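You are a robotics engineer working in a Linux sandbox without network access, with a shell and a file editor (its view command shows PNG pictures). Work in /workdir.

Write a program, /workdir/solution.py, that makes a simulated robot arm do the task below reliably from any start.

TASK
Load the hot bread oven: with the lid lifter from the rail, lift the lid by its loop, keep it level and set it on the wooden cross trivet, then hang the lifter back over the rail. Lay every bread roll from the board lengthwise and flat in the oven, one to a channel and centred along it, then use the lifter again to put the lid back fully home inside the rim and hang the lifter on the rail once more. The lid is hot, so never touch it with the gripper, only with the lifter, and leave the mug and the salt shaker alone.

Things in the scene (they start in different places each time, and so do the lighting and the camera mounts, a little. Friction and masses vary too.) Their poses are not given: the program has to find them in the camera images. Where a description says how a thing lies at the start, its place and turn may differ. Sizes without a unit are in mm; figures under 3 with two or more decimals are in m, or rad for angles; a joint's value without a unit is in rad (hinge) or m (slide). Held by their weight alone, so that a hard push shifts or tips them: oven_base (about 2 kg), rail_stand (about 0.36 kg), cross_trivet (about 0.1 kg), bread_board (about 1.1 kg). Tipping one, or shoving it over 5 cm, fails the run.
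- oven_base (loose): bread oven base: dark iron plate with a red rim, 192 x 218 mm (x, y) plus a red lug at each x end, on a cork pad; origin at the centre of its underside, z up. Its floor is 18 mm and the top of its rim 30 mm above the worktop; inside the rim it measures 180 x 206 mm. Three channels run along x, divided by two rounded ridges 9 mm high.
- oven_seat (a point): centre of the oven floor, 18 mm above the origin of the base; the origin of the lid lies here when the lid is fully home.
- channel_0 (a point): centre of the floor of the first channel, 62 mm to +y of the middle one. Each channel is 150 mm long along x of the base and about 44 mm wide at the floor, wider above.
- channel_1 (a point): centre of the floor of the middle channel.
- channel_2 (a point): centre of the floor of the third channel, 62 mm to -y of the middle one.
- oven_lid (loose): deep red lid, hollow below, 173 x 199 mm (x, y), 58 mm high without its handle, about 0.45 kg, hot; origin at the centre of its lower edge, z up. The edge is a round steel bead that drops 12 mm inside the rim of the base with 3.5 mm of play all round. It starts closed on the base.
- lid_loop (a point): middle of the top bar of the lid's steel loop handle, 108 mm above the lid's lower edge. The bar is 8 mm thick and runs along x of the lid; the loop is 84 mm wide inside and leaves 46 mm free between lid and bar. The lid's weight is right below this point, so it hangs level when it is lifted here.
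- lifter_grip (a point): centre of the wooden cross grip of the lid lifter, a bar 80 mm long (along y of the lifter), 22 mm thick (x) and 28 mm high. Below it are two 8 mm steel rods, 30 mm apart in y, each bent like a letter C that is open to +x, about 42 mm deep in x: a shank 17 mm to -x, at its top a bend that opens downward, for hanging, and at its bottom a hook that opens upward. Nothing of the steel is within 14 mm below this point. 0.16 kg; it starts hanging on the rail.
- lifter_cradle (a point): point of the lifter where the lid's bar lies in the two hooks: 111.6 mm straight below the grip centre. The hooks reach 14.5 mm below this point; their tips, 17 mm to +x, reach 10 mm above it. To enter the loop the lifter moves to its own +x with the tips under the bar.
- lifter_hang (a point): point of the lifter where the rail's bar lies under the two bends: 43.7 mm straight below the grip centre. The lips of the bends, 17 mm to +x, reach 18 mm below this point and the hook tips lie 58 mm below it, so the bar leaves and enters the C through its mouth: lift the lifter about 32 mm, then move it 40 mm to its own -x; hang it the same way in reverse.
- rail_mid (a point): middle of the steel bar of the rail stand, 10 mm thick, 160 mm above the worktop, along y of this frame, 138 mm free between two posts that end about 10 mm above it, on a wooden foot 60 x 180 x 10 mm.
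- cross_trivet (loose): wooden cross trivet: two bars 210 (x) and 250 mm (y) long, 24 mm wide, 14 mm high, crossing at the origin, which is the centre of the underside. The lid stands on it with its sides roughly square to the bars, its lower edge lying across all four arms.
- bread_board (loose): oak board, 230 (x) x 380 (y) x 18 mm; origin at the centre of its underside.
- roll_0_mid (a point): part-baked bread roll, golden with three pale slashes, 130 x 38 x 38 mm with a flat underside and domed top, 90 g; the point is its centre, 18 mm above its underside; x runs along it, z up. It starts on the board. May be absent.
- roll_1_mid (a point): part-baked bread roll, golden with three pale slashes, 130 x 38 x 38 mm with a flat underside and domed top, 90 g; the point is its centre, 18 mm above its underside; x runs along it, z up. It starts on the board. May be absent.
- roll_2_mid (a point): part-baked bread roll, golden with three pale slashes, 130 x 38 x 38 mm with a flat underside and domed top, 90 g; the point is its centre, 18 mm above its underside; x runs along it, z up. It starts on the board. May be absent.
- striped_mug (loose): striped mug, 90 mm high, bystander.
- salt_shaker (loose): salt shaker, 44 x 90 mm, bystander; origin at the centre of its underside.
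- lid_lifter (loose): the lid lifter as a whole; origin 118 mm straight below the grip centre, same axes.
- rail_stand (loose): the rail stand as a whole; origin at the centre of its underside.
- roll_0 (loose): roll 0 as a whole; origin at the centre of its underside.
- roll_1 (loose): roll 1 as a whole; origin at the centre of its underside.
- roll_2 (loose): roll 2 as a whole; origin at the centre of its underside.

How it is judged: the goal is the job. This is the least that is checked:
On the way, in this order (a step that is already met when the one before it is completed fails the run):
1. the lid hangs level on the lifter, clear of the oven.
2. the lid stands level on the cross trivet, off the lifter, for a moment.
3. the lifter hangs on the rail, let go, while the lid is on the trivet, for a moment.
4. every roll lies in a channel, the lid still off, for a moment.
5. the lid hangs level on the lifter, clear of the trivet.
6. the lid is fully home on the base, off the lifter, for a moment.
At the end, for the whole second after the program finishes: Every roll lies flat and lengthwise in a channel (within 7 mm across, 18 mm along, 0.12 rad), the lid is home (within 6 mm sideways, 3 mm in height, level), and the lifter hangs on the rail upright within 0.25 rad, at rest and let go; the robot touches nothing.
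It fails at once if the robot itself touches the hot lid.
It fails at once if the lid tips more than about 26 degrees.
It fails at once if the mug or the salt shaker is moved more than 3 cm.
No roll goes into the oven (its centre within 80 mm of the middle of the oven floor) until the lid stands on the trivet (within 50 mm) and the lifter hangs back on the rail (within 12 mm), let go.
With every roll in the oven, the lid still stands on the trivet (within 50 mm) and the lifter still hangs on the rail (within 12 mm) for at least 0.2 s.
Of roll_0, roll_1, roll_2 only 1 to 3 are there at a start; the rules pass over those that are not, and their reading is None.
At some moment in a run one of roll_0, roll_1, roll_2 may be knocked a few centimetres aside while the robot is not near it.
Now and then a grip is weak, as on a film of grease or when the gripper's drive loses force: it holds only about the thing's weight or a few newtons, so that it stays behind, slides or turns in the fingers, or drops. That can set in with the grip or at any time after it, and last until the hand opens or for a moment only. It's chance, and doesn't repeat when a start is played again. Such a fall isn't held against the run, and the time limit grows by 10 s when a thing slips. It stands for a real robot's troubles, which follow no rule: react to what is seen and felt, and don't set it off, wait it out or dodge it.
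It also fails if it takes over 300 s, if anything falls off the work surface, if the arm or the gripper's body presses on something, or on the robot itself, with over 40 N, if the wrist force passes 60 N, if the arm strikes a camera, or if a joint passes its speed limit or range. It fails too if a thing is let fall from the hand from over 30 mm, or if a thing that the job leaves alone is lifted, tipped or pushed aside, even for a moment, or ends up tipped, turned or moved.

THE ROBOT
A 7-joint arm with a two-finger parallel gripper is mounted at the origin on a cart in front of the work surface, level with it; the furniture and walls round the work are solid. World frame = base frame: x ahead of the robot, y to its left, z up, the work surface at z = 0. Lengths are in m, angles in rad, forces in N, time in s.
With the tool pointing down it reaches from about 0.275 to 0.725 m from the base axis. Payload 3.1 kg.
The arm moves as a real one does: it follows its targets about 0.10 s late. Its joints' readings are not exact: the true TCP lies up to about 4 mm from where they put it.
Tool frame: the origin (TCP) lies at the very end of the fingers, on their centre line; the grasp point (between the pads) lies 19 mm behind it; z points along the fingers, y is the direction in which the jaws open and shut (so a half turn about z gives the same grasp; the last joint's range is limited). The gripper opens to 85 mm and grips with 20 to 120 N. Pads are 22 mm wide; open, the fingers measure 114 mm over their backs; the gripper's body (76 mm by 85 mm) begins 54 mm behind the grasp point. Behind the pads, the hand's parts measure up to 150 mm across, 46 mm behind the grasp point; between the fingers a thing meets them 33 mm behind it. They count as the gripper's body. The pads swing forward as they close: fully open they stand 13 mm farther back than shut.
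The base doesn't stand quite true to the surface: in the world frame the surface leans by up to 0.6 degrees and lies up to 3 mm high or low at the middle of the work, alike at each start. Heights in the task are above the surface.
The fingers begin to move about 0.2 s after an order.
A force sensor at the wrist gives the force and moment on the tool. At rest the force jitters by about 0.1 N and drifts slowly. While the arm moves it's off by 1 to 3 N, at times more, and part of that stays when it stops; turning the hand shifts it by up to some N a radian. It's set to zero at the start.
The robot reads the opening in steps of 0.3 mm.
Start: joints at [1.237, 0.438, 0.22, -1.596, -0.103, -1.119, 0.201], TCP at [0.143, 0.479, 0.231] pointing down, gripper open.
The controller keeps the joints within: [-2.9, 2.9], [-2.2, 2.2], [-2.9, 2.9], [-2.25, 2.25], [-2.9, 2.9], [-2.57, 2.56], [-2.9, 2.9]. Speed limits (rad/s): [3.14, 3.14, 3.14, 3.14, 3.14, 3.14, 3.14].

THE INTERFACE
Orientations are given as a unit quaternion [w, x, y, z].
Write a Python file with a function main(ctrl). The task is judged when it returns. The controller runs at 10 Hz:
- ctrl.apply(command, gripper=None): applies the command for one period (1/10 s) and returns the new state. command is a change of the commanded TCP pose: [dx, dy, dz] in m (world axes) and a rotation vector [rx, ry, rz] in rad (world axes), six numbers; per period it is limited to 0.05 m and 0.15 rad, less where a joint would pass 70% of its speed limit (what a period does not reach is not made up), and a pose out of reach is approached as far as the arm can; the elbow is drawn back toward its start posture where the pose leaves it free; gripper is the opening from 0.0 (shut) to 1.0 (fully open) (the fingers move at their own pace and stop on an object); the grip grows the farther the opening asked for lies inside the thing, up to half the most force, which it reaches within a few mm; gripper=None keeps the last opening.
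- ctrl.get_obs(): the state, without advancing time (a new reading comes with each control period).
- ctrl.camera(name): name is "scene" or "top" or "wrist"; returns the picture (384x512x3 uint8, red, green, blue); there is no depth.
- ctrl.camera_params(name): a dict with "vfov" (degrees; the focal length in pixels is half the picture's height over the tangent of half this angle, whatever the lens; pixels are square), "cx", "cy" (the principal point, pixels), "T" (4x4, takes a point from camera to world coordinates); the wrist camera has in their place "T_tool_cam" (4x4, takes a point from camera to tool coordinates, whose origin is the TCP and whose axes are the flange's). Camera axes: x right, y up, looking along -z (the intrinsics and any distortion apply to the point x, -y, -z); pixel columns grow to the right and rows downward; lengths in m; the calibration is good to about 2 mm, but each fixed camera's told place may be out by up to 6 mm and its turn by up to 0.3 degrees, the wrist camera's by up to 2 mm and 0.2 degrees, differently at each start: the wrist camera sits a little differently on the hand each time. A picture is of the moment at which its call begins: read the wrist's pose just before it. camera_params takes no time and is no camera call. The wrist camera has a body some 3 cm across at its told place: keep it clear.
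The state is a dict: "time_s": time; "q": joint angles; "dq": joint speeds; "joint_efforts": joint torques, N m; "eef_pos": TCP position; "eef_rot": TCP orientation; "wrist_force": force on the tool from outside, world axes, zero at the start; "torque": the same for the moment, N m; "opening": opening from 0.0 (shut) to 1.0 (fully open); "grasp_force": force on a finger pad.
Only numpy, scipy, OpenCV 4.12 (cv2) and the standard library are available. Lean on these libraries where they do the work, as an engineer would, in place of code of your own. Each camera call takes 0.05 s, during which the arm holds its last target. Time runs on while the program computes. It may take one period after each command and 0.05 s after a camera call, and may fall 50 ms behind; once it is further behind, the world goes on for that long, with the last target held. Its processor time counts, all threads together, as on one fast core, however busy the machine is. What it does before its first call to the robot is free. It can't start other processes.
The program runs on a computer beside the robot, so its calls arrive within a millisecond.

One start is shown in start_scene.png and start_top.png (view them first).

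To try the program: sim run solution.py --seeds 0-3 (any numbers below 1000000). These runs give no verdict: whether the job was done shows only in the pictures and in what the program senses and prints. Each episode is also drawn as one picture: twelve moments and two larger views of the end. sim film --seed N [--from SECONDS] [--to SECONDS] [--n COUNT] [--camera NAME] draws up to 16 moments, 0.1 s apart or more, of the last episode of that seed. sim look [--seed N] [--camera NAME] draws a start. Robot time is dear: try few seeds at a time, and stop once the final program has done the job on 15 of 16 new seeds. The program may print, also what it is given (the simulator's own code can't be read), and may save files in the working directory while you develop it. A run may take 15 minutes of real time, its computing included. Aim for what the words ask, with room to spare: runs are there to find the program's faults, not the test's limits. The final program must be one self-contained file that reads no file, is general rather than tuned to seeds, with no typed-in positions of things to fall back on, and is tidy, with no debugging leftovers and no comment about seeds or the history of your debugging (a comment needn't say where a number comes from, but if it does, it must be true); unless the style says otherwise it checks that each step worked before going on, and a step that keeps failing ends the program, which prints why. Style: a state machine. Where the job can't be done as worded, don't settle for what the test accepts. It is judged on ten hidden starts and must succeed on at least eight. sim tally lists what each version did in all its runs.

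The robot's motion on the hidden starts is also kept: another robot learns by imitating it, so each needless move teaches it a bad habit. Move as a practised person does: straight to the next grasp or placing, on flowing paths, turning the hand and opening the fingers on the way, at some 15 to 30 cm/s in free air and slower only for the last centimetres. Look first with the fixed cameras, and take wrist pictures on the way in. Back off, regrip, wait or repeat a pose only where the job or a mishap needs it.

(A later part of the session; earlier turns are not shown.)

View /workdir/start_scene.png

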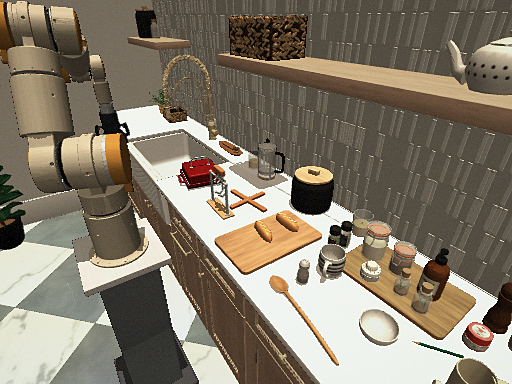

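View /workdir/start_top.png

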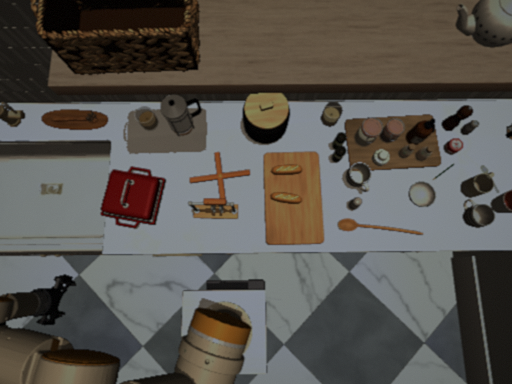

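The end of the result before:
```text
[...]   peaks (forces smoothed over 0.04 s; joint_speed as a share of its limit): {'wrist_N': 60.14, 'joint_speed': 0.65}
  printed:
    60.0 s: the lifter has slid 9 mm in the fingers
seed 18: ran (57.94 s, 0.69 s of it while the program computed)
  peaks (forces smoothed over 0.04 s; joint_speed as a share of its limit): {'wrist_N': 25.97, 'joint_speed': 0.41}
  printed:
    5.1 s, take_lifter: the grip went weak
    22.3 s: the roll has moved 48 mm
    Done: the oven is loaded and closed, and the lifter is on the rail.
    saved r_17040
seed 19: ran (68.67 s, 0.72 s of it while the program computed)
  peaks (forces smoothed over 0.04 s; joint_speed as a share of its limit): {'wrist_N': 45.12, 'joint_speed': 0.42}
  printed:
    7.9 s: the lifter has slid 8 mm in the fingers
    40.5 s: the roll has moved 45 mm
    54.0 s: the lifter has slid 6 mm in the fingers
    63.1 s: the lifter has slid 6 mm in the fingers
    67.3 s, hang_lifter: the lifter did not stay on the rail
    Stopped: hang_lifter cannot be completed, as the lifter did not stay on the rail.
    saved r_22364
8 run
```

```bash
cd /workdir; python3 show.py r_05457 f 2 16; python3 show.py r_05457 lp 4.3 16 | awk 'NR<14|| (NR>38 && NR<105)'; cp d/a.png d/b.png;  python3 show.py r_22364 f 2 19; python3 show.py r_22364 fp 50 70
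```

View /workdir/d/b.png

View /workdir/d/a.png

```text
  2.6 p1 see_hung_lifter:620 [ 0.4698  0.0121 -0.0046 -0.0143  0.0216 -0.0067] d [ 5.  -6.6 -4.6 11.4  0.   0. ] 0.73
  2.6 p1 see_hung_lifter:621 [0.] d [0.] 0.0
  3.0 p2 see_hung_lifter:620 [ 0.4668  0.0151 -0.0051 -0.0249  0.0168  0.0139] d [ 2.1 -3.7 -5.1  0.7 -4.8 20.6] 0.65
  3.0 p2 see_hung_lifter:621 [0.] d [0.] 0.68
  3.0 p2 reach_lifter:662 [ 0.6121  0.0589 -0.0053  0.0218] d [ 6.1 -3.5 -0.2  2.9] 0.82
  4.6 p3 track_lifter:630 [ 0.001  -0.0028  0.0071  0.      0.     -0.0001] d [ 1.  -2.8  7.1  0.   0.  -0.1] 0.43
  4.6 p3 <genexpr>:633 [ 0.0011 -0.0043  0.0023  0.      0.     -0.0024] d [ 1.1  1.7 10.3  0.   0.  -2.4] 0.37
  4.6 p3 <genexpr>:633 [ 0.0013 -0.0042 -0.0246  0.     -0.     -0.0019] d [ 1.3  1.8 -4.6  0.  -0.  -1.9] 0.21
  4.6 p3 <genexpr>:633 [ 0.0011 -0.0002 -0.0079  0.     -0.     -0.    ] d [ 1.1 -0.2  0.1  0.  -0.  -0. ] 0.22
  4.6 p3 <genexpr>:633 [ 0.0013 -0.0024 -0.0178  0.     -0.     -0.001 ] d [ 1.3 -2.4  2.2  0.  -0.  -1. ] 0.24
  4.6 p3 <genexpr>:633 [ 0.0011  0.006  -0.0077  0.     -0.     -0.0001] d [ 1.1 -0.   0.3  0.  -0.  -0.1] 0.16
  4.6 p3 <genexpr>:633 [ 0.0012  0.0028 -0.0217  0.     -0.     -0.0002] d [ 1.2 -3.2 -1.7  0.  -0.  -0.2] 0.2
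  5.1 p4 track_lifter:630 [ 0.0013 -0.0027  0.0055  0.      0.      0.0013] d [ 1.3 -2.7  5.5  0.   0.   1.3] 0.47
  5.1 p4 <genexpr>:633 [ 0.0012 -0.0042  0.0012  0.      0.     -0.0015] d [ 1.2  1.8  9.2  0.   0.  -1.5] 0.4
  5.1 p4 <genexpr>:633 [ 0.0015 -0.0034 -0.0204  0.      0.      0.0016] d [ 1.5  2.6 -0.4  0.   0.   1.6] 0.24
  5.1 p4 <genexpr>:633 [ 0.0013 -0.0039 -0.0016  0.      0.     -0.0002] d [ 1.3 -3.9  6.4  0.   0.  -0.2] 0.41
  5.1 p4 <genexpr>:633 [ 0.0014 -0.0029 -0.0114  0.     -0.     -0.0033] d [ 1.4 -2.9  8.6  0.  -0.  -3.3] 0.32
  5.1 p4 <genexpr>:633 [ 0.0014 -0.0012 -0.0111  0.     -0.     -0.0008] d [ 1.4 -7.2 -3.1  0.  -0.  -0.8] 0.18
  5.1 p4 <genexpr>:633 [ 0.0015  0.0025 -0.0218  0.     -0.     -0.0004] d [ 1.5 -3.5 -1.8  0.  -0.  -0.4] 0.2
  7.4 p5 see_lid:742 [ 0.4921  0.3645  0.0024 -0.1845] d [ 1.8  2.1  2.4 -5.8] 0.71
  8.0 p6 track_lifter:630 [ 0.001  -0.0027 -0.0005 -0.     -0.     -0.0003] d [ 1.  -2.7 -0.5 -0.  -0.  -0.3] 0.37
  8.0 p6 <genexpr>:633 [ 0.001  -0.0043  0.0026 -0.      0.      0.0022] d [ 1.   1.7 10.6 -0.   0.   2.2] 0.68
  8.0 p6 <genexpr>:633 [ 0.0014 -0.0019 -0.0244 -0.      0.     -0.0011] d [ 1.4  4.1 -4.4 -0.   0.  -1.1] 0.36
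  8.0 p6 <genexpr>:633 [ 0.001  -0.0038 -0.0013 -0.     -0.     -0.0036] d [ 1.  -3.8  6.7 -0.  -0.  -3.6] 0.62
  8.0 p6 <genexpr>:633 [ 0.0012 -0.0028 -0.0117 -0.      0.     -0.0025] d [ 1.2 -2.8  8.3 -0.   0.  -2.5] 0.54
  8.0 p6 <genexpr>:633 [ 0.0012  0.0035 -0.0095  0.     -0.     -0.0001] d [ 1.2 -2.5 -1.5  0.  -0.  -0.1] 0.29
  8.0 p6 <genexpr>:633 [ 0.0012  0.0026 -0.0217 -0.     -0.     -0.0003] d [ 1.2 -3.4 -1.7 -0.  -0.  -0.3] 0.33
  8.0 p6 see_lid:742 [ 0.4917  0.3649  0.0025 -0.1828] d [-0.4  0.4  0.1  1.7] 0.96
 10.0 p7 track_lifter:630 [-0.0001 -0.0004  0.0056 -0.      0.     -0.0011] d [-0.1 -0.4  5.6 -0.   0.  -1.1] 1.0
 15.0 p8 see_hung_lifter:620 [ 0.466   0.0175 -0.0048 -0.0207  0.0222  0.0434] d [-0.8  2.4  1.2  4.2  5.4 29.6] 0.53
 15.0 p8 see_hung_lifter:621 [0.] d [0.] 0.36
 4.31 [ 467.2   34.   180.7 1547.   -99.6    0.8] [-0.1  0.  -0. ] [-0.12 -0.    0.  ] 56.1 0.0
 4.41 [ 467.1   33.9  179.9 1547.6  -99.5    1.3] [ 0.  -0.3  0.4] [-0.1  -0.01  0.01] 42.8 0.0
 4.51 [ 466.9   33.9  179.2 1546.7  -99.5    2.2] [-0.2 -0.1  0.4] [-0.09 -0.03  0.  ] 27.8 0.0
 4.61 [ 467.4   33.8  178.9 1546.   -99.5    1.6] [0.7 0.3 5.8] [ 0.1  -0.23  0.01] 21.1 59.1
   -> take_lifter 673 [ 0.4673  0.0338  0.2157  1.5459 -0.1    -0.    ]
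 4.81 [ 467.4   33.7  178.8 1545.4  -99.7    1.9] [0.8 0.2 4.1] [ 0.07 -0.25 -0.01] 21.1 59.3
 4.91 [ 467.3   33.9  179.6 1544.9 -100.     1.2] [-0.1 -0.  -2.1] [-0.14  0.06  0.  ] 21.1 58.5
 5.01 [ 467.1   33.9  183.  1545.1 -100.1   -0.1] [ 0.6  0.2 -1. ] [-0.15 -0.02  0.  ] 21.1 58.5
 5.11 [ 464.7   33.5  187.1 1544.9  -99.4    3.5] [-0.4 -0.4 -1.3] [-0.16  0.04 -0.01] 21.1 58.6
   -> take_lifter 676 [ 0.5153  0.0326  0.2157  1.5459 -0.1    -0.    ]
 5.26 [ 466.8   33.6  194.4 1545.4  -99.8   -0.7] [ 0.6 -0.2 -1.7] [-0.13 -0.03  0.  ] 21.1 58.6
 5.36 [ 468.4   33.6  199.  1545.5  -99.7    0. ] [ 0.1 -0.6 -1.3] [-0.14  0.01  0.01] 21.1 58.6
 5.46 [ 472.1   33.7  204.4 1545.8 -100.    -1.3] [-0.9  0.  -1.2] [-0.13  0.01  0.01] 21.1 58.6
 7.86 [487.  300.6 290.1 -67.6 -97.2   0.8] [ 1.4 -1.  -0.5] [ 0.08  0.1  -0.  ] 21.1 58.6
 7.96 [ 485.   308.7  280.6 -123.   -93.9   -3.5] [-0.4 -0.2 -2.1] [ 0.04  0.13 -0.01] 21.1 58.6
   -> move_lifter 732 [ 0.4811  0.321   0.1935 -0.1828 -0.1     0.    ]
 8.21 [ 488.1  316.3  271.4 -170.  -103.3    2.8] [ 0.7 -1.2  1.4] [-0.05  0.04 -0.01] 21.1 58.6
 8.31 [ 487.1  319.7  259.7 -179.3 -103.8    3.6] [-0.4  0.9 -1.5] [0.1  0.13 0.01] 21.1 58.6
 8.41 [ 484.7  319.6  243.7 -180.8  -99.    -1.7] [-0.7 -0.4 -2.1] [ 0.01  0.15 -0.01] 21.1 58.6
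 8.51 [ 484.5  319.4  231.3 -182.1  -99.4   -2.6] [ 0.3 -0.8 -1. ] [ 0.03  0.12 -0.01] 21.1 58.6
   -> move_lifter 732 [ 0.4891  0.3643  0.1935 -0.1828 -0.1     0.    ]
 8.61 [ 484.4  319.1  220.5 -183.8 -100.1   -2.8] [-0.4  0.  -1.5] [0.02 0.12 0.  ] 21.1 58.6
 8.71 [ 484.2  319.9  211.7 -184.2 -100.8   -3.2] [ 0.4 -0.4 -1.6] [-0.02  0.11 -0.02] 21.1 58.6
 8.81 [ 483.3  323.9  204.9 -181.8 -100.2   -2. ] [-0.3 -0.4 -2.4] [0.03 0.14 0.  ] 21.1 58.6
 8.91 [ 483.   328.   200.5 -180.5 -100.3   -1.1] [-0.3 -0.4 -1.3] [0.03 0.15 0.  ] 21.1 58.6
 9.01 [ 482.2  331.4  196.3 -179.7  -98.7   -3.1] [ 0.4 -0.5 -1.3] [ 0.05  0.08 -0.01] 21.1 58.6
 9.11 [ 482.2  336.5  193.  -179.4  -97.6   -3.5] [ 0.3 -0.8 -2.2] [-0.01  0.16 -0.02] 21.1 58.6
   -> move_lifter 732 [ 0.4891  0.3643  0.2535 -0.1828 -0.1     0.    ]
 9.21 [ 485.4  344.8  193.3 -179.6 -101.7    2.8] [ 0.5 -0.1 -1.5] [ 0.1   0.06 -0.  ] 21.1 58.6
 9.31 [ 486.5  350.6  194.8 -180.  -101.1    2. ] [ 0.5 -0.4 -1.7] [ 0.05  0.12 -0.01] 21.1 58.6
 9.41 [ 487.3  355.3  197.  -180.5 -100.8    1.4] [-0.  -0.5 -1.5] [ 0.05  0.12 -0.01] 21.1 58.6
 9.51 [ 487.6  359.3  200.  -180.  -100.5    0.6] [-0.1 -0.5 -1.4] [ 0.05  0.14 -0.01] 21.1 58.6
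 9.61 [ 487.5  362.7  203.7 -178.8 -100.    -0.2] [-0.2 -0.3 -1.6] [ 0.04  0.09 -0.01] 21.1 58.6
 9.71 [ 486.5  365.3  206.4 -176.6  -97.5   -2.9] [-0.1 -0.1 -1.5] [ 0.06  0.12 -0.02] 21.1 58.6
 9.81 [ 486.3  365.4  210.4 -177.2  -95.    -5.3] [ 0.5 -0.5 -2.7] [ 0.04  0.15 -0.  ] 21.1 58.6
 9.91 [ 487.6  364.1  218.5 -180.7  -96.7   -3.9] [-0.4 -0.6 -4.4] [-0.07  0.44 -0.01] 21.1 59.7
10.01 [ 489.   363.6  227.2 -182.8  -99.3   -1. ] [ 0.6  0.4 -5.2] [0.07 0.25 0.01] 21.1 59.6
   -> regrip_lifter 797 [ 0.4887  0.3644  0.1784 -0.1828 -0.1     0.    ]
10.16 [ 490.7  364.1  235.4 -184.7 -103.3    3.7] [ 0.3 -0.  -3.9] [0.11 0.15 0.01] 21.1 59.7
10.26 [ 490.6  364.1  234.6 -185.4 -102.1    3. ] [ 0.  -0.4 -5.3] [ 0.04  0.33 -0.01] 21.1 59.7
10.36 [ 490.3  363.8  234.1 -184.9 -102.4    1.5] [-0.1 -0.4 -4.4] [ 0.02  0.11 -0.  ] 21.1 59.7
10.46 [ 489.3  363.5  231.1 -184.1 -101.1    0.7] [-0.2 -0.5 -5. ] [ 0.07  0.36 -0.02] 21.1 59.7
10.56 [ 489.5  364.1  228.7 -183.4 -102.9    2.6] [ 0.2 -0.3 -3.9] [0.04 0.21 0.  ] 21.1 59.7
10.66 [ 489.2  364.   223.6 -183.1 -101.6    1.1] [-1.4 -0.7 -2.4] [-0.07  0.36 -0.03] 21.1 60.0
10.76 [ 489.3  363.8  217.8 -183.1 -100.6   -0.1] [ 0.7 -0.3 -1.1] [ 0.05  0.11 -0.01] 21.1 60.1
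10.86 [ 488.4  363.8  213.  -182.1  -97.8   -2.3] [-0.3 -1.1 -3.1] [-0.05  0.21 -0.02] 21.1 60.1
10.96 [ 488.7  364.6  214.3 -181.3  -98.4   -0.8] [ 0.6  0.1 -0.1] [0.07 0.03 0.  ] 21.1 60.2
   -> regrip_lifter 799 [ 0.4935  0.3644  0.1887 -0.1828 -0.1     0.    ]
11.06 [ 487.3  363.2  213.3 -181.3  -94.3   -6.1] [-0.4 -0.5 -0.6] [ 0.01  0.1  -0.  ] 34.4 0.0
11.16 [ 488.5  363.7  215.1 -182.3  -97.1   -3.4] [0.2 0.  0.9] [0.07 0.09 0.01] 35.9 0.1
11.26 [ 489.3  363.6  216.  -183.4  -98.9   -2.6] [ 0.2 -0.   0.6] [ 0.04  0.08 -0.  ] 35.9 0.0
11.36 [ 491.6  365.2  215.9 -184.6 -103.2    3.6] [ 0.7 -0.3  0.2] [ 0.06  0.06 -0.02] 35.9 0.0
11.46 [ 492.7  365.8  214.1 -184.5 -106.6    7.5] [ 0.3 -0.7  0.8] [0.04 0.07 0.  ] 35.9 0.1
11.56 [ 492.5  365.3  208.3 -183.7 -104.9    5.5] [0.3 0.2 0.9] [ 0.01  0.09 -0.  ] 35.9 0.0
11.66 [ 492.1  364.6  201.1 -183.1 -101.5    1.8] [-0.2 -0.8  0.3] [ 0.01  0.07 -0.01] 35.9 0.0
11.76 [ 492.3  364.2  195.1 -182.8  -99.5   -0.4] [ 0.4 -0.6  0.5] [ 0.01  0.08 -0.01] 35.9 0.0
11.86 [ 492.7  364.1  191.4 -182.7  -98.9   -1.1] [ 0.1 -0.3  0.2] [ 0.03  0.06 -0.  ] 35.9 0.0
11.96 [ 493.   364.2  189.4 -182.7  -99.1   -0.9] [-0.1 -0.5  0.3] [ 0.02  0.07 -0.01] 35.9 0.0
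12.06 [ 493.2  364.3  188.6 -182.6  -99.4   -0.6] [ 0.2 -0.4  0.3] [ 0.02  0.08 -0.02] 35.9 0.0
12.16 [ 493.3  364.4  188.5 -182.6  -99.5   -0.4] [ 0.1 -0.4  0.3] [ 0.03  0.06 -0.02] 22.7 0.0
12.26 [ 493.3  364.4  188.2 -182.6  -99.3   -0.6] [ 0.1 -0.3  0.5] [ 0.03  0.05 -0.01] 7.9 0.0
12.36 [ 493.3  364.3  187.9 -182.6  -99.1   -0.9] [ 0.  -0.4  0.5] [ 0.03  0.07 -0.01] 0.0 0.0
12.46 [ 493.2  364.2  187.7 -182.7  -98.9   -1.1] [ 0.1 -0.3  0.5] [0.02 0.07 0.01] 0.0 0.0
   -> find_lifter 687 [ 0.4935  0.3644  0.27   -0.1828 -0.1     0.    ]
12.56 [ 493.2  364.3  187.6 -182.5  -98.6   -1. ] [ 0.3 -0.2  0.9] [ 0.03  0.08 -0.01] 13.2 0.0
12.66 [ 492.8  364.5  187.9 -181.9  -97.3   -1. ] [ 0.7  0.3 -0.2] [ 0.07  0.06 -0.01] 28.0 0.0
12.76 [ 491.5  363.   193.  -182.4  -95.8   -4.9] [ 0.2 -0.1 -0.8] [ 0.    0.11 -0.01] 43.1 0.0
12.86 [ 493.1  363.9  203.2 -183.8  -99.7   -1.2] [ 0.5  0.1 -0.4] [ 0.02  0.09 -0.  ] 55.8 0.0
12.96 [ 494.   364.2  214.5 -183.5 -101.9    0.4] [ 0.8 -0.7 -0.7] [ 0.01  0.08 -0.01] 56.1 0.0
   -> travel 599 [ 0.4673  0.0338  0.2639  1.5459 -0.1    -0.    ]
13.06 [ 494.4  364.1  226.4 -176.3 -103.4    1. ] [0.3 0.2 0.5] [0.07 0.1  0.  ] 56.1 0.0
13.16 [ 494.6  360.1  238.2 -153.3 -105.2    0.4] [0.2 0.1 0.1] [ 0.02  0.11 -0.01] 56.1 0.0
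13.26 [ 496.1  354.2  251.4 -114.9 -109.     5.7] [0.8 0.2 1. ] [0.06 0.06 0.01] 56.1 0.0
13.36 [ 495.2  342.7  260.8  -56.  -109.4    4.9] [0.  0.4 0.9] [0.05 0.07 0.  ] 56.1 0.0
13.46 [ 492.4  325.9  266.9   22.4 -105.2   -0.8] [-0.5 -0.1  0.3] [0.01 0.11 0.01] 56.1 0.0
13.56 [ 491.1  307.6  271.2  120.  -105.8   -0.8] [-0.5 -0.4 -0.8] [0.04 0.07 0.01] 56.1 0.0
13.66 [ 489.4  285.4  273.1  236.7 -105.6   -1.7] [0.8 0.2 0.1] [0.03 0.07 0.  ] 56.1 0.0
13.76 [ 487.3  259.6  272.9  365.6 -104.5   -3.1] [-0.5 -0.1 -0.8] [-0.04  0.09 -0.01] 56.1 0.0
13.86 [ 485.1  233.6  272.5  497.5 -103.4   -4.1] [ 0.7  0.1 -0. ] [-0.06  0.09 -0.  ] 56.1 0.0
  2.6 p1 see_hung_lifter:620 [ 0.4599  0.0034 -0.0056 -0.0058 -0.0207 -0.002 ] d [ 0.9 -9.6 -5.6 15.   0.   0. ] 0.76
  2.6 p1 see_hung_lifter:621 [0.] d [0.] 0.0
  3.0 p2 see_hung_lifter:620 [ 0.4578  0.0065 -0.005  -0.016  -0.0247  0.003 ] d [-1.2 -6.6 -5.   4.7 -4.1  5. ] 0.84
  3.0 p2 see_hung_lifter:621 [0.] d [0.] 0.99
  3.0 p2 reach_lifter:662 [ 0.6061  0.0153 -0.0053 -0.0242] d [ 3.2 -6.7 -0.3  0.5] 0.99
  4.6 p3 track_lifter:630 [ 0.0001 -0.003   0.0069 -0.      0.     -0.0011] d [ 0.1 -3.   6.9 -0.   0.  -1.1] 0.54
  4.6 p3 <genexpr>:633 [ 0.0002 -0.006  -0.0028 -0.      0.     -0.0008] d [ 0.2 -0.   5.2 -0.   0.  -0.8] 0.26
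  4.6 p3 <genexpr>:633 [ 0.0003 -0.006  -0.02   -0.     -0.      0.    ] d [ 0.3 -0.   0.  -0.  -0.   0. ] 0.18
  4.6 p3 <genexpr>:633 [ 0.0002 -0.0015 -0.0052  0.      0.     -0.0012] d [ 0.2 -1.5  2.8  0.   0.  -1.2] 0.44
  4.6 p3 <genexpr>:633 [ 0.0002 -0.0002 -0.0174 -0.      0.     -0.0007] d [ 0.2 -0.2  2.6 -0.   0.  -0.7] 0.41
  4.6 p3 <genexpr>:633 [ 0.0001  0.0006 -0.0114 -0.     -0.     -0.0004] d [ 0.1 -5.4 -3.4 -0.  -0.  -0.4] 0.27
  4.6 p3 <genexpr>:633 [ 0.0002  0.0024 -0.0223 -0.     -0.     -0.0001] d [ 0.2 -3.6 -2.3 -0.  -0.  -0.1] 0.24
  5.0 p4 track_lifter:630 [ 0.0001 -0.003   0.0066  0.      0.     -0.0004] d [ 0.1 -3.   6.6  0.   0.  -0.4] 0.49
  5.0 p4 <genexpr>:633 [ 0.0002 -0.0028  0.0044  0.      0.     -0.0019] d [ 0.2  3.2 12.4  0.   0.  -1.9] 0.41
  5.0 p4 <genexpr>:633 [ 0.0003 -0.006  -0.02    0.     -0.     -0.0001] d [ 0.3 -0.   0.   0.  -0.  -0.1] 0.2
  5.0 p4 <genexpr>:633 [ 0.0002 -0.0015 -0.006   0.      0.     -0.0009] d [ 0.2 -1.5  2.   0.   0.  -0.9] 0.41
  5.0 p4 <genexpr>:633 [ 0.0002 -0.0003 -0.0169  0.      0.     -0.001 ] d [ 0.2 -0.3  3.1  0.   0.  -1. ] 0.4
  5.0 p4 <genexpr>:633 [ 0.0002  0.0012 -0.0111 -0.     -0.     -0.0004] d [ 0.2 -4.8 -3.1 -0.  -0.  -0.4] 0.26
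  5.0 p4 <genexpr>:633 [ 0.0002  0.0035 -0.0217 -0.     -0.     -0.0001] d [ 0.2 -2.5 -1.7 -0.  -0.  -0.1] 0.23
  7.3 p5 see_lid:742 [ 0.5016 -0.3314 -0.0067 -0.1926] d [  0.3 -12.4  -6.6 -21.4] 0.71
  7.9 p6 track_lifter:630 [ 0.     -0.003   0.0069  0.      0.      0.0028] d [ 0.  -3.   6.9  0.   0.   2.8] 1.0
  7.9 p6 see_lid:742 [ 0.5034 -0.3287 -0.005  -0.1741] d [ 1.7  2.7  1.7 18.4] 0.86
  9.9 p7 track_lifter:630 [-0.0001  0.      0.0006 -0.     -0.     -0.0058] d [-0.1  0.   0.6 -0.  -0.  -5.8] 1.0
 10.3 p8 track_lifter:630 [-0.0001  0.      0.0007 -0.      0.     -0.0008] d [-0.1  0.   0.7 -0.   0.  -0.8] 1.0
 10.3 p8 see_slung_lid:751 [ 0.0001 -0.0003  0.0004 -0.0009 -0.0017  0.0097] d [ 0.1 -0.3  0.4 -0.9 -1.7  9.7] 0.98
 13.0 p9 track_lifter:630 [-0.0001 -0.      0.0007 -0.      0.     -0.0048] d [-0.1 -0.   0.7 -0.   0.  -4.8] 0.95
 13.0 p9 see_slung_lid:751 [-0.0001 -0.0003 -0.0002 -0.0012 -0.004   0.0338] d [-0.2  0.  -0.6 -0.3 -4.  33.8] 0.93
 13.9 p10 track_lifter:630 [-0.      0.0001  0.0005 -0.      0.     -0.0027] d [-0.   0.1  0.5 -0.   0.  -2.7] 1.0
 13.9 p10 set_lid:848 [ 0.6057  0.0161  0.0146 -0.0265  0.0063  0.0107] d [-0.4  0.8  5.9 -2.3  6.3 10.7] 0.91
 16.4 p11 track_lifter:630 [ 0.     -0.0001  0.0007  0.      0.     -0.0002] d [ 0.  -0.1  0.7  0.   0.  -0.2] 0.41
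 16.4 p11 <genexpr>:633 [ 0.0001 -0.0053 -0.0097 -0.     -0.      0.0007] d [ 0.1  0.7 -1.7 -0.  -0.   0.7] 0.39
 16.4 p11 <genexpr>:633 [ 0.0001 -0.0046 -0.0214 -0.     -0.      0.0008] d [ 0.1  1.4 -1.4 -0.  -0.   0.8] 0.35
 16.4 p11 <genexpr>:633 [ 0.0001  0.0005 -0.0064  0.      0.     -0.0003] d [ 0.1  0.5  1.6  0.   0.  -0.3] 0.47
 16.4 p11 <genexpr>:633 [ 0.0001  0.0018 -0.0174  0.      0.     -0.0003] d [ 0.1  1.8  2.6  0.   0.  -0.3] 0.38
 16.4 p11 <genexpr>:633 [ 0.      0.0031 -0.0099 -0.     -0.     -0.0001] d [ 0.  -2.9 -1.9 -0.  -0.  -0.1] 0.32
 16.4 p11 <genexpr>:633 [ 0.0001  0.0041 -0.023  -0.     -0.      0.0004] d [ 0.1 -1.9 -3.  -0.  -0.   0.4] 0.33
 16.4 p11 hang_lifter:706 [ 0.455   0.0084 -0.0063  0.0032] d [-2.8  2.  -0.  19.2] 0.9
 19.0 p12 see_hung_lifter:620 [ 0.4571  0.0077  0.0005 -0.0144  0.0003 -0.0091] d [  2.1  -0.7   6.8 -17.6   0.3  -9.1] 0.79
 19.0 p12 see_hung_lifter:621 [0.] d [0.] 0.82
 51.1 p27 track_lifter:630 [-0.0002  0.0001  0.0072 -0.      0.     -0.0019] d [-0.2  0.1  7.2 -0.   0.  -1.9] 0.52
 51.1 p27 <genexpr>:633 [-0.0002 -0.006   0.0055  0.      0.     -0.0033] d [-0.2 -0.  13.5  0.   0.  -3.3] 0.22
 51.1 p27 <genexpr>:633 [-0.0002 -0.006  -0.02   -0.      0.      0.    ] d [-0.2 -0.  -0.  -0.   0.   0. ] 0.2
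 51.1 p27 <genexpr>:633 [-0.0002  0.0002  0.0066 -0.      0.     -0.0039] d [-0.2  0.2 14.6 -0.   0.  -3.9] 0.53
 51.1 p27 <genexpr>:633 [-0.0002  0.0031 -0.0146 -0.      0.     -0.0006] d [-0.2  3.1  5.4 -0.   0.  -0.6] 0.42
 51.1 p27 <genexpr>:633 [-0.0002  0.0002  0.0061 -0.      0.     -0.0022] d [-0.2 -5.8 14.1 -0.   0.  -2.2] 0.58
 51.1 p27 <genexpr>:633 [-0.0001  0.0035 -0.0176 -0.      0.     -0.0011] d [-0.1 -2.5  2.4 -0.   0.  -1.1] 0.42
 51.6 p28 track_lifter:630 [-0.0002  0.0001  0.007  -0.      0.     -0.0017] d [-0.2  0.1  7.  -0.   0.  -1.7] 0.58
 51.6 p28 <genexpr>:633 [-0.0002 -0.006   0.0067  0.      0.     -0.0028] d [-0.2 -0.  14.7  0.   0.  -2.8] 0.32
 51.6 p28 <genexpr>:633 [-0.0001 -0.006  -0.02    0.      0.     -0.    ] d [-0.1 -0.  -0.   0.   0.  -0. ] 0.2
 51.6 p28 <genexpr>:633 [-0.0002  0.0001  0.0066 -0.      0.     -0.0018] d [-0.2  0.1 14.6 -0.   0.  -1.8] 0.56
 51.6 p28 <genexpr>:633 [-0.0001  0.003  -0.0142  0.      0.      0.    ] d [-0.1  3.   5.8  0.   0.   0. ] 0.48
 51.6 p28 <genexpr>:633 [-0.0002  0.0005  0.0044 -0.      0.     -0.0045] d [-0.2 -5.5 12.4 -0.   0.  -4.5] 0.56
 51.6 p28 <genexpr>:633 [-0.0001  0.0037 -0.0185  0.      0.     -0.0009] d [-0.1 -2.3  1.5  0.   0.  -0.9] 0.45
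 53.6 p29 see_lid:738 [ 0.608   0.0142  0.0106 -0.031 ] d [ 2.3 -1.8 -4.  -4.5] 0.87
 54.0 p30 track_lifter:630 [-0.0004  0.0001  0.0065 -0.      0.     -0.0049] d [-0.4  0.1  6.5 -0.   0.  -4.9] 1.0
 54.0 p30 see_lid:738 [ 0.6068  0.0152  0.0125 -0.032 ] d [-1.2  1.   1.9 -0.9] 0.88
 55.9 p31 track_lifter:630 [-0.      0.      0.0007  0.      0.      0.0022] d [-0.   0.   0.7  0.   0.   2.2] 0.97
 56.4 p32 track_lifter:630 [-0.     -0.      0.0009 -0.     -0.     -0.0036] d [-0.  -0.   0.9 -0.  -0.  -3.6] 1.0
 56.4 p32 see_slung_lid:751 [-0.0005 -0.002  -0.0003 -0.0071 -0.0002 -0.0379] d [ -0.5  -2.   -0.3  -7.1  -0.2 -37.9] 0.92
 59.1 p33 track_lifter:630 [ 0.0003  0.0003 -0.0029 -0.     -0.     -0.0029] d [ 0.3  0.3 -2.9 -0.  -0.  -2.9] 0.97
 59.1 p33 see_slung_lid:751 [-0.0006  0.     -0.0021 -0.     -0.0016  0.0266] d [-0.   2.  -1.7  7.  -1.6 26.6] 0.93
 60.0 p34 track_lifter:630 [ 0.0003  0.0002 -0.0031 -0.     -0.     -0.0062] d [ 0.3  0.2 -3.1 -0.  -0.  -6.2] 1.0
 60.0 p34 set_lid:848 [ 0.5023 -0.3272  0.018  -0.1789 -0.0051  0.0066] d [ 1.3  2.3  5.   3.6 -5.1  6.6] 0.81
 63.1 p35 track_lifter:630 [ 0.0004 -0.0011  0.0062  0.      0.      0.0019] d [ 0.4 -1.1  6.2  0.   0.   1.9] 0.63
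 63.1 p35 <genexpr>:633 [ 0.0005 -0.0078 -0.0086  0.     -0.     -0.0004] d [ 0.5 -1.8 -0.6  0.  -0.  -0.4] 0.27
 63.1 p35 <genexpr>:633 [ 0.0006 -0.0067 -0.0202  0.     -0.     -0.0002] d [ 0.6 -0.7 -0.2  0.  -0.  -0.2] 0.24
 63.1 p35 <genexpr>:633 [ 0.0005  0.0008 -0.0065 -0.     -0.     -0.0002] d [ 0.5  0.8  1.5 -0.  -0.  -0.2] 0.49
 63.1 p35 <genexpr>:633 [ 0.0006  0.0021 -0.016   0.     -0.     -0.0006] d [ 0.6  2.1  4.   0.  -0.  -0.6] 0.41
 63.1 p35 <genexpr>:633 [ 0.0005  0.0028 -0.0103 -0.     -0.     -0.    ] d [ 0.5 -3.2 -2.3 -0.  -0.  -0. ] 0.31
 63.1 p35 <genexpr>:633 [ 0.0006  0.0027 -0.0187  0.      0.     -0.0011] d [ 0.6 -3.3  1.3  0.   0.  -1.1] 0.42
 63.1 p35 hang_lifter:706 [ 0.4596  0.0091 -0.0045  0.0354] d [ 3.   0.2 -0.  41.7] 0.6
 66.5 p36 see_hung_lifter:620 [ 0.457   0.008  -0.0041 -0.0157  0.0071  0.0263] d [ 0.3 -0.9  0.4 -9.3  7.1 26.3] 0.52
 66.5 p36 see_hung_lifter:621 [0.] d [0.] 0.25
 67.3 p37 see_hung_lifter:620 [ 0.457   0.0079 -0.0044 -0.0153  0.0056  0.0235] d [ 0.3 -1.1  0.1 -9.   5.6 23.5] 0.53
 67.3 p37 see_hung_lifter:621 [0.] d [0.] 0.25
```

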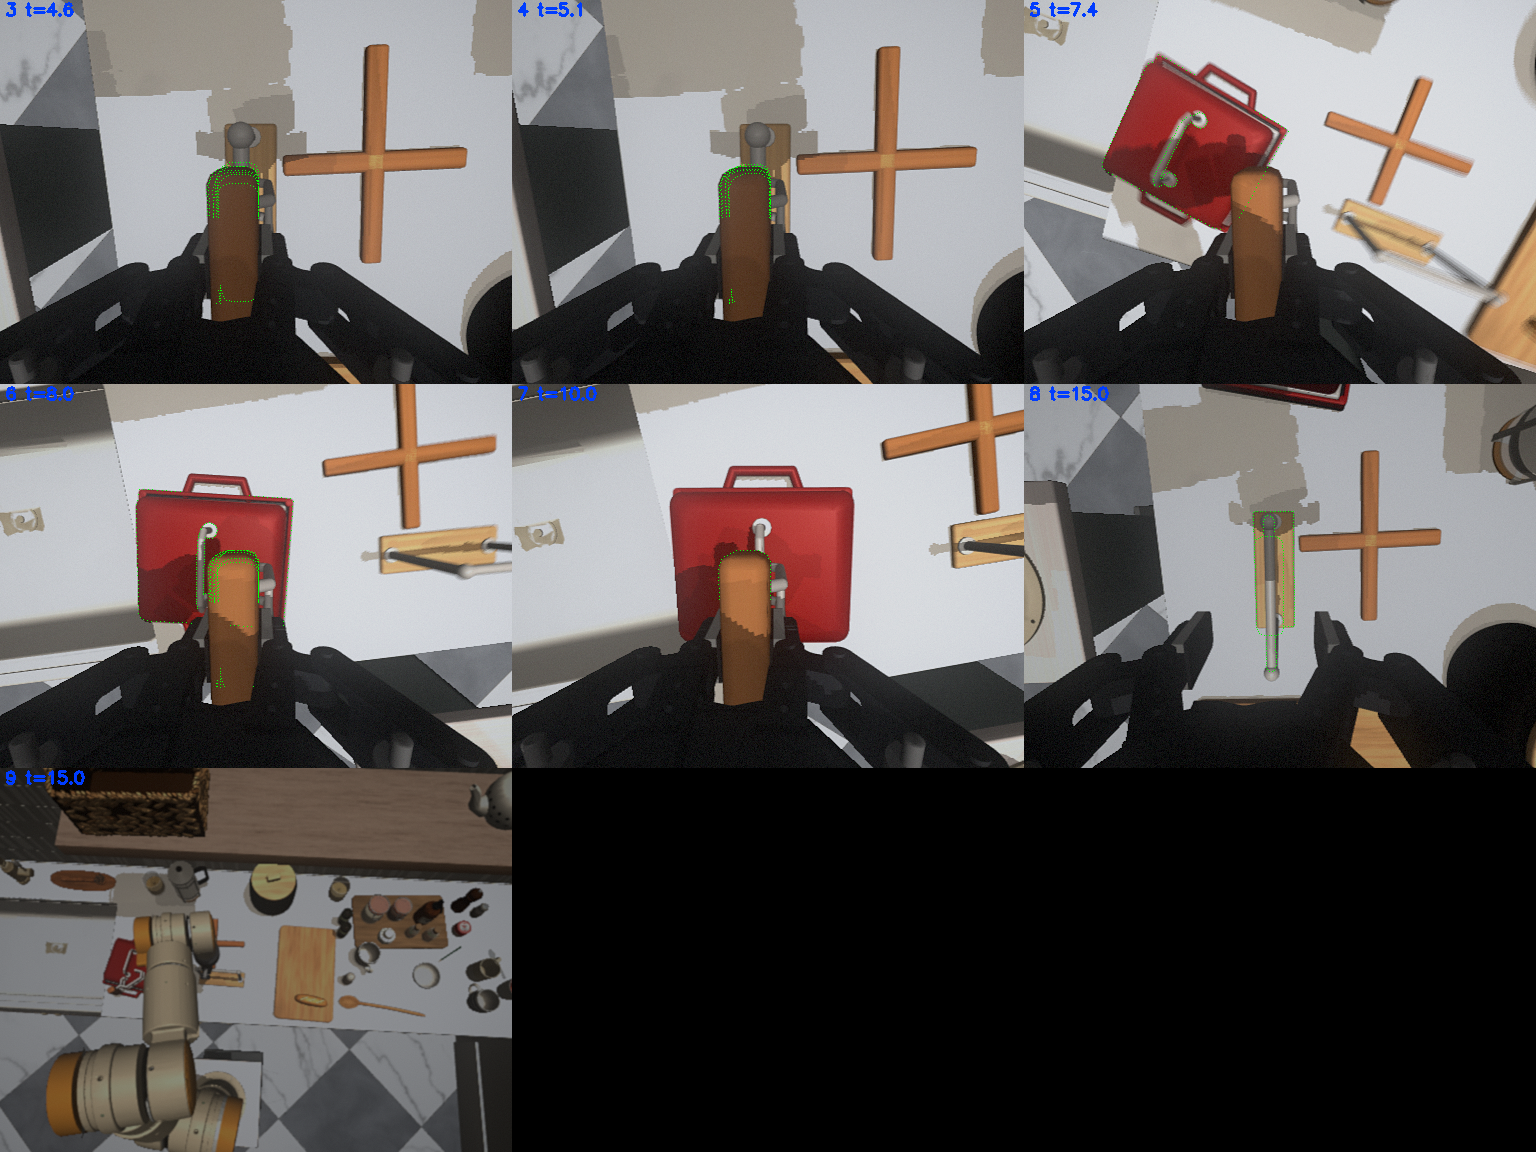

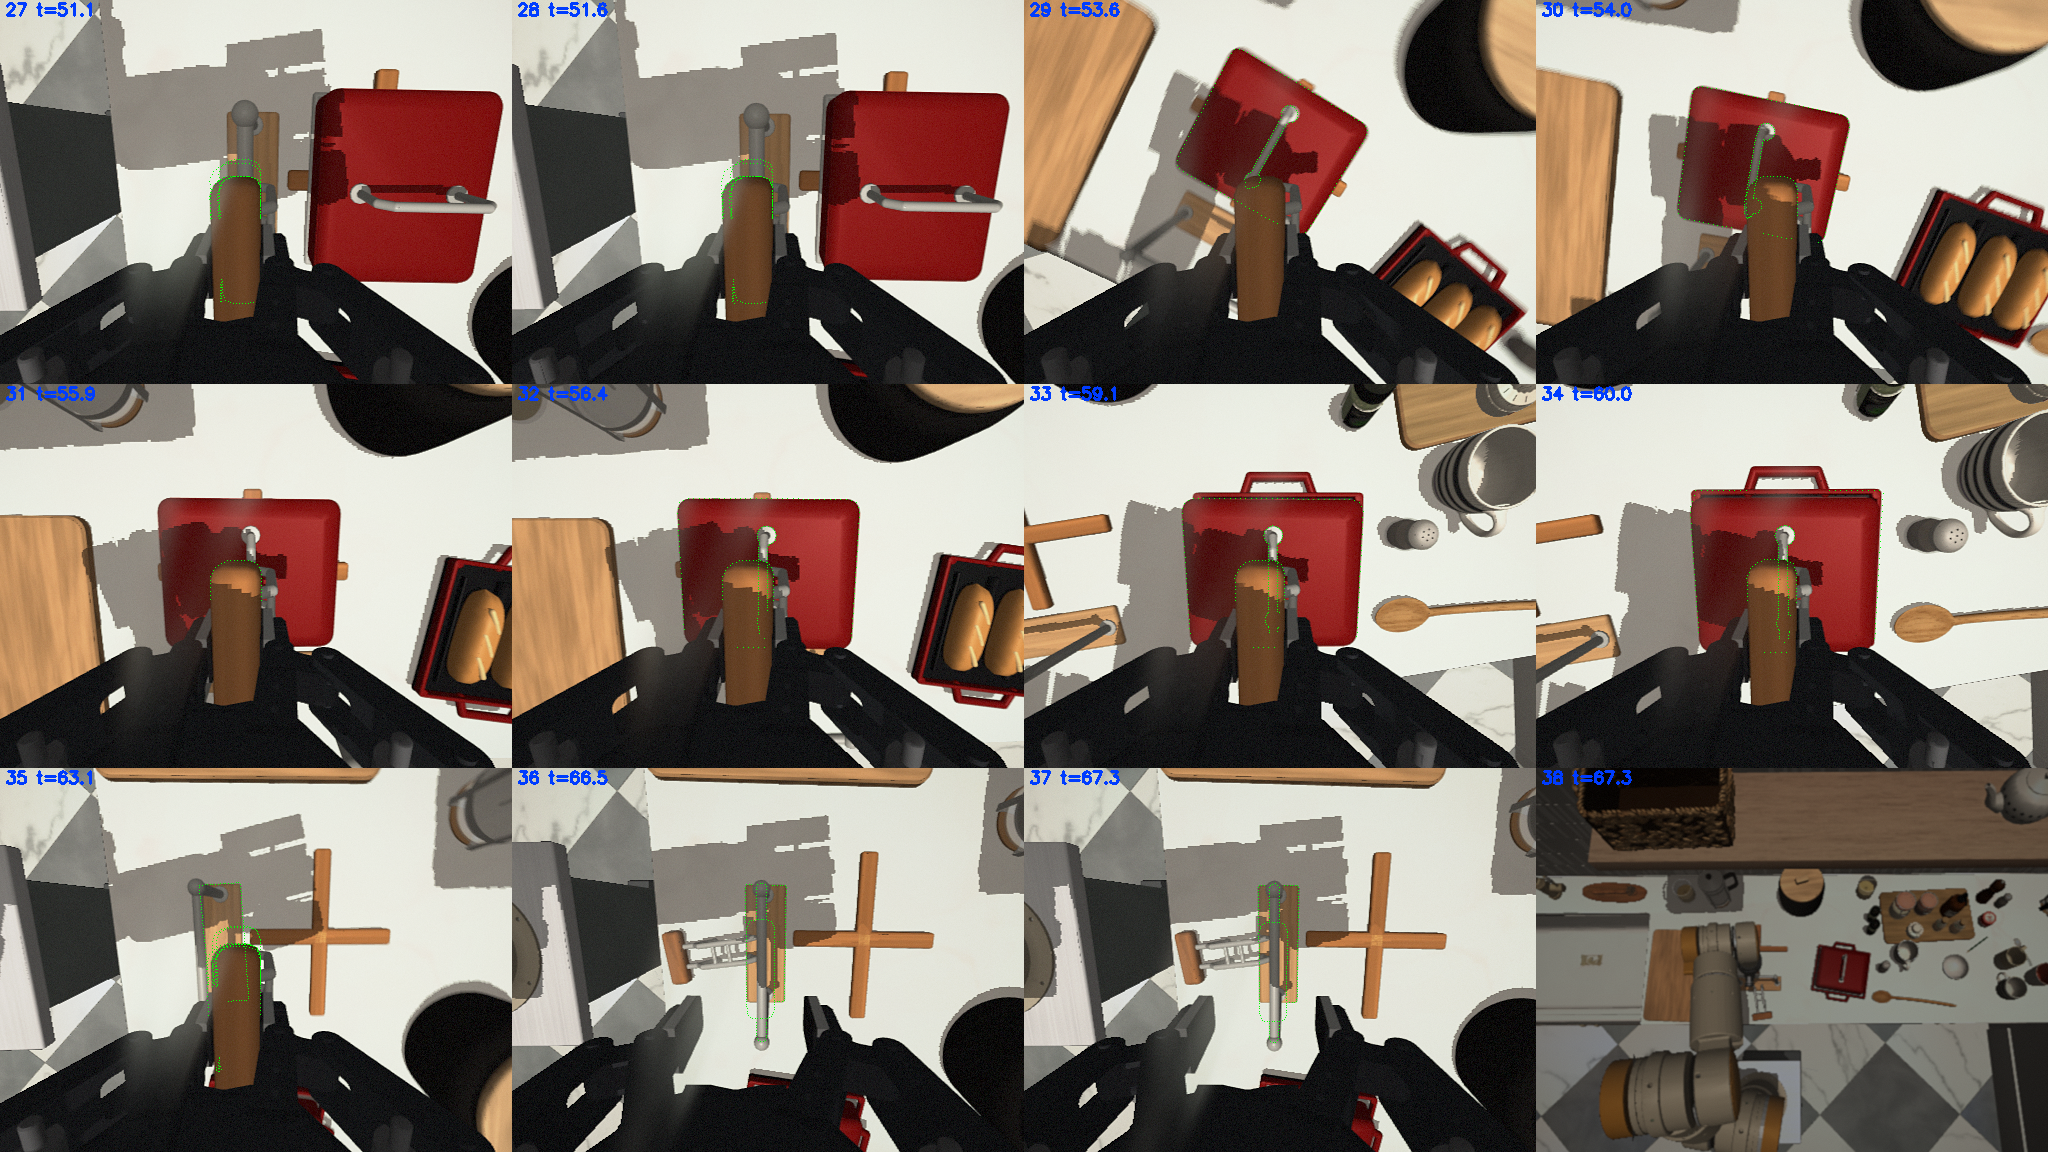

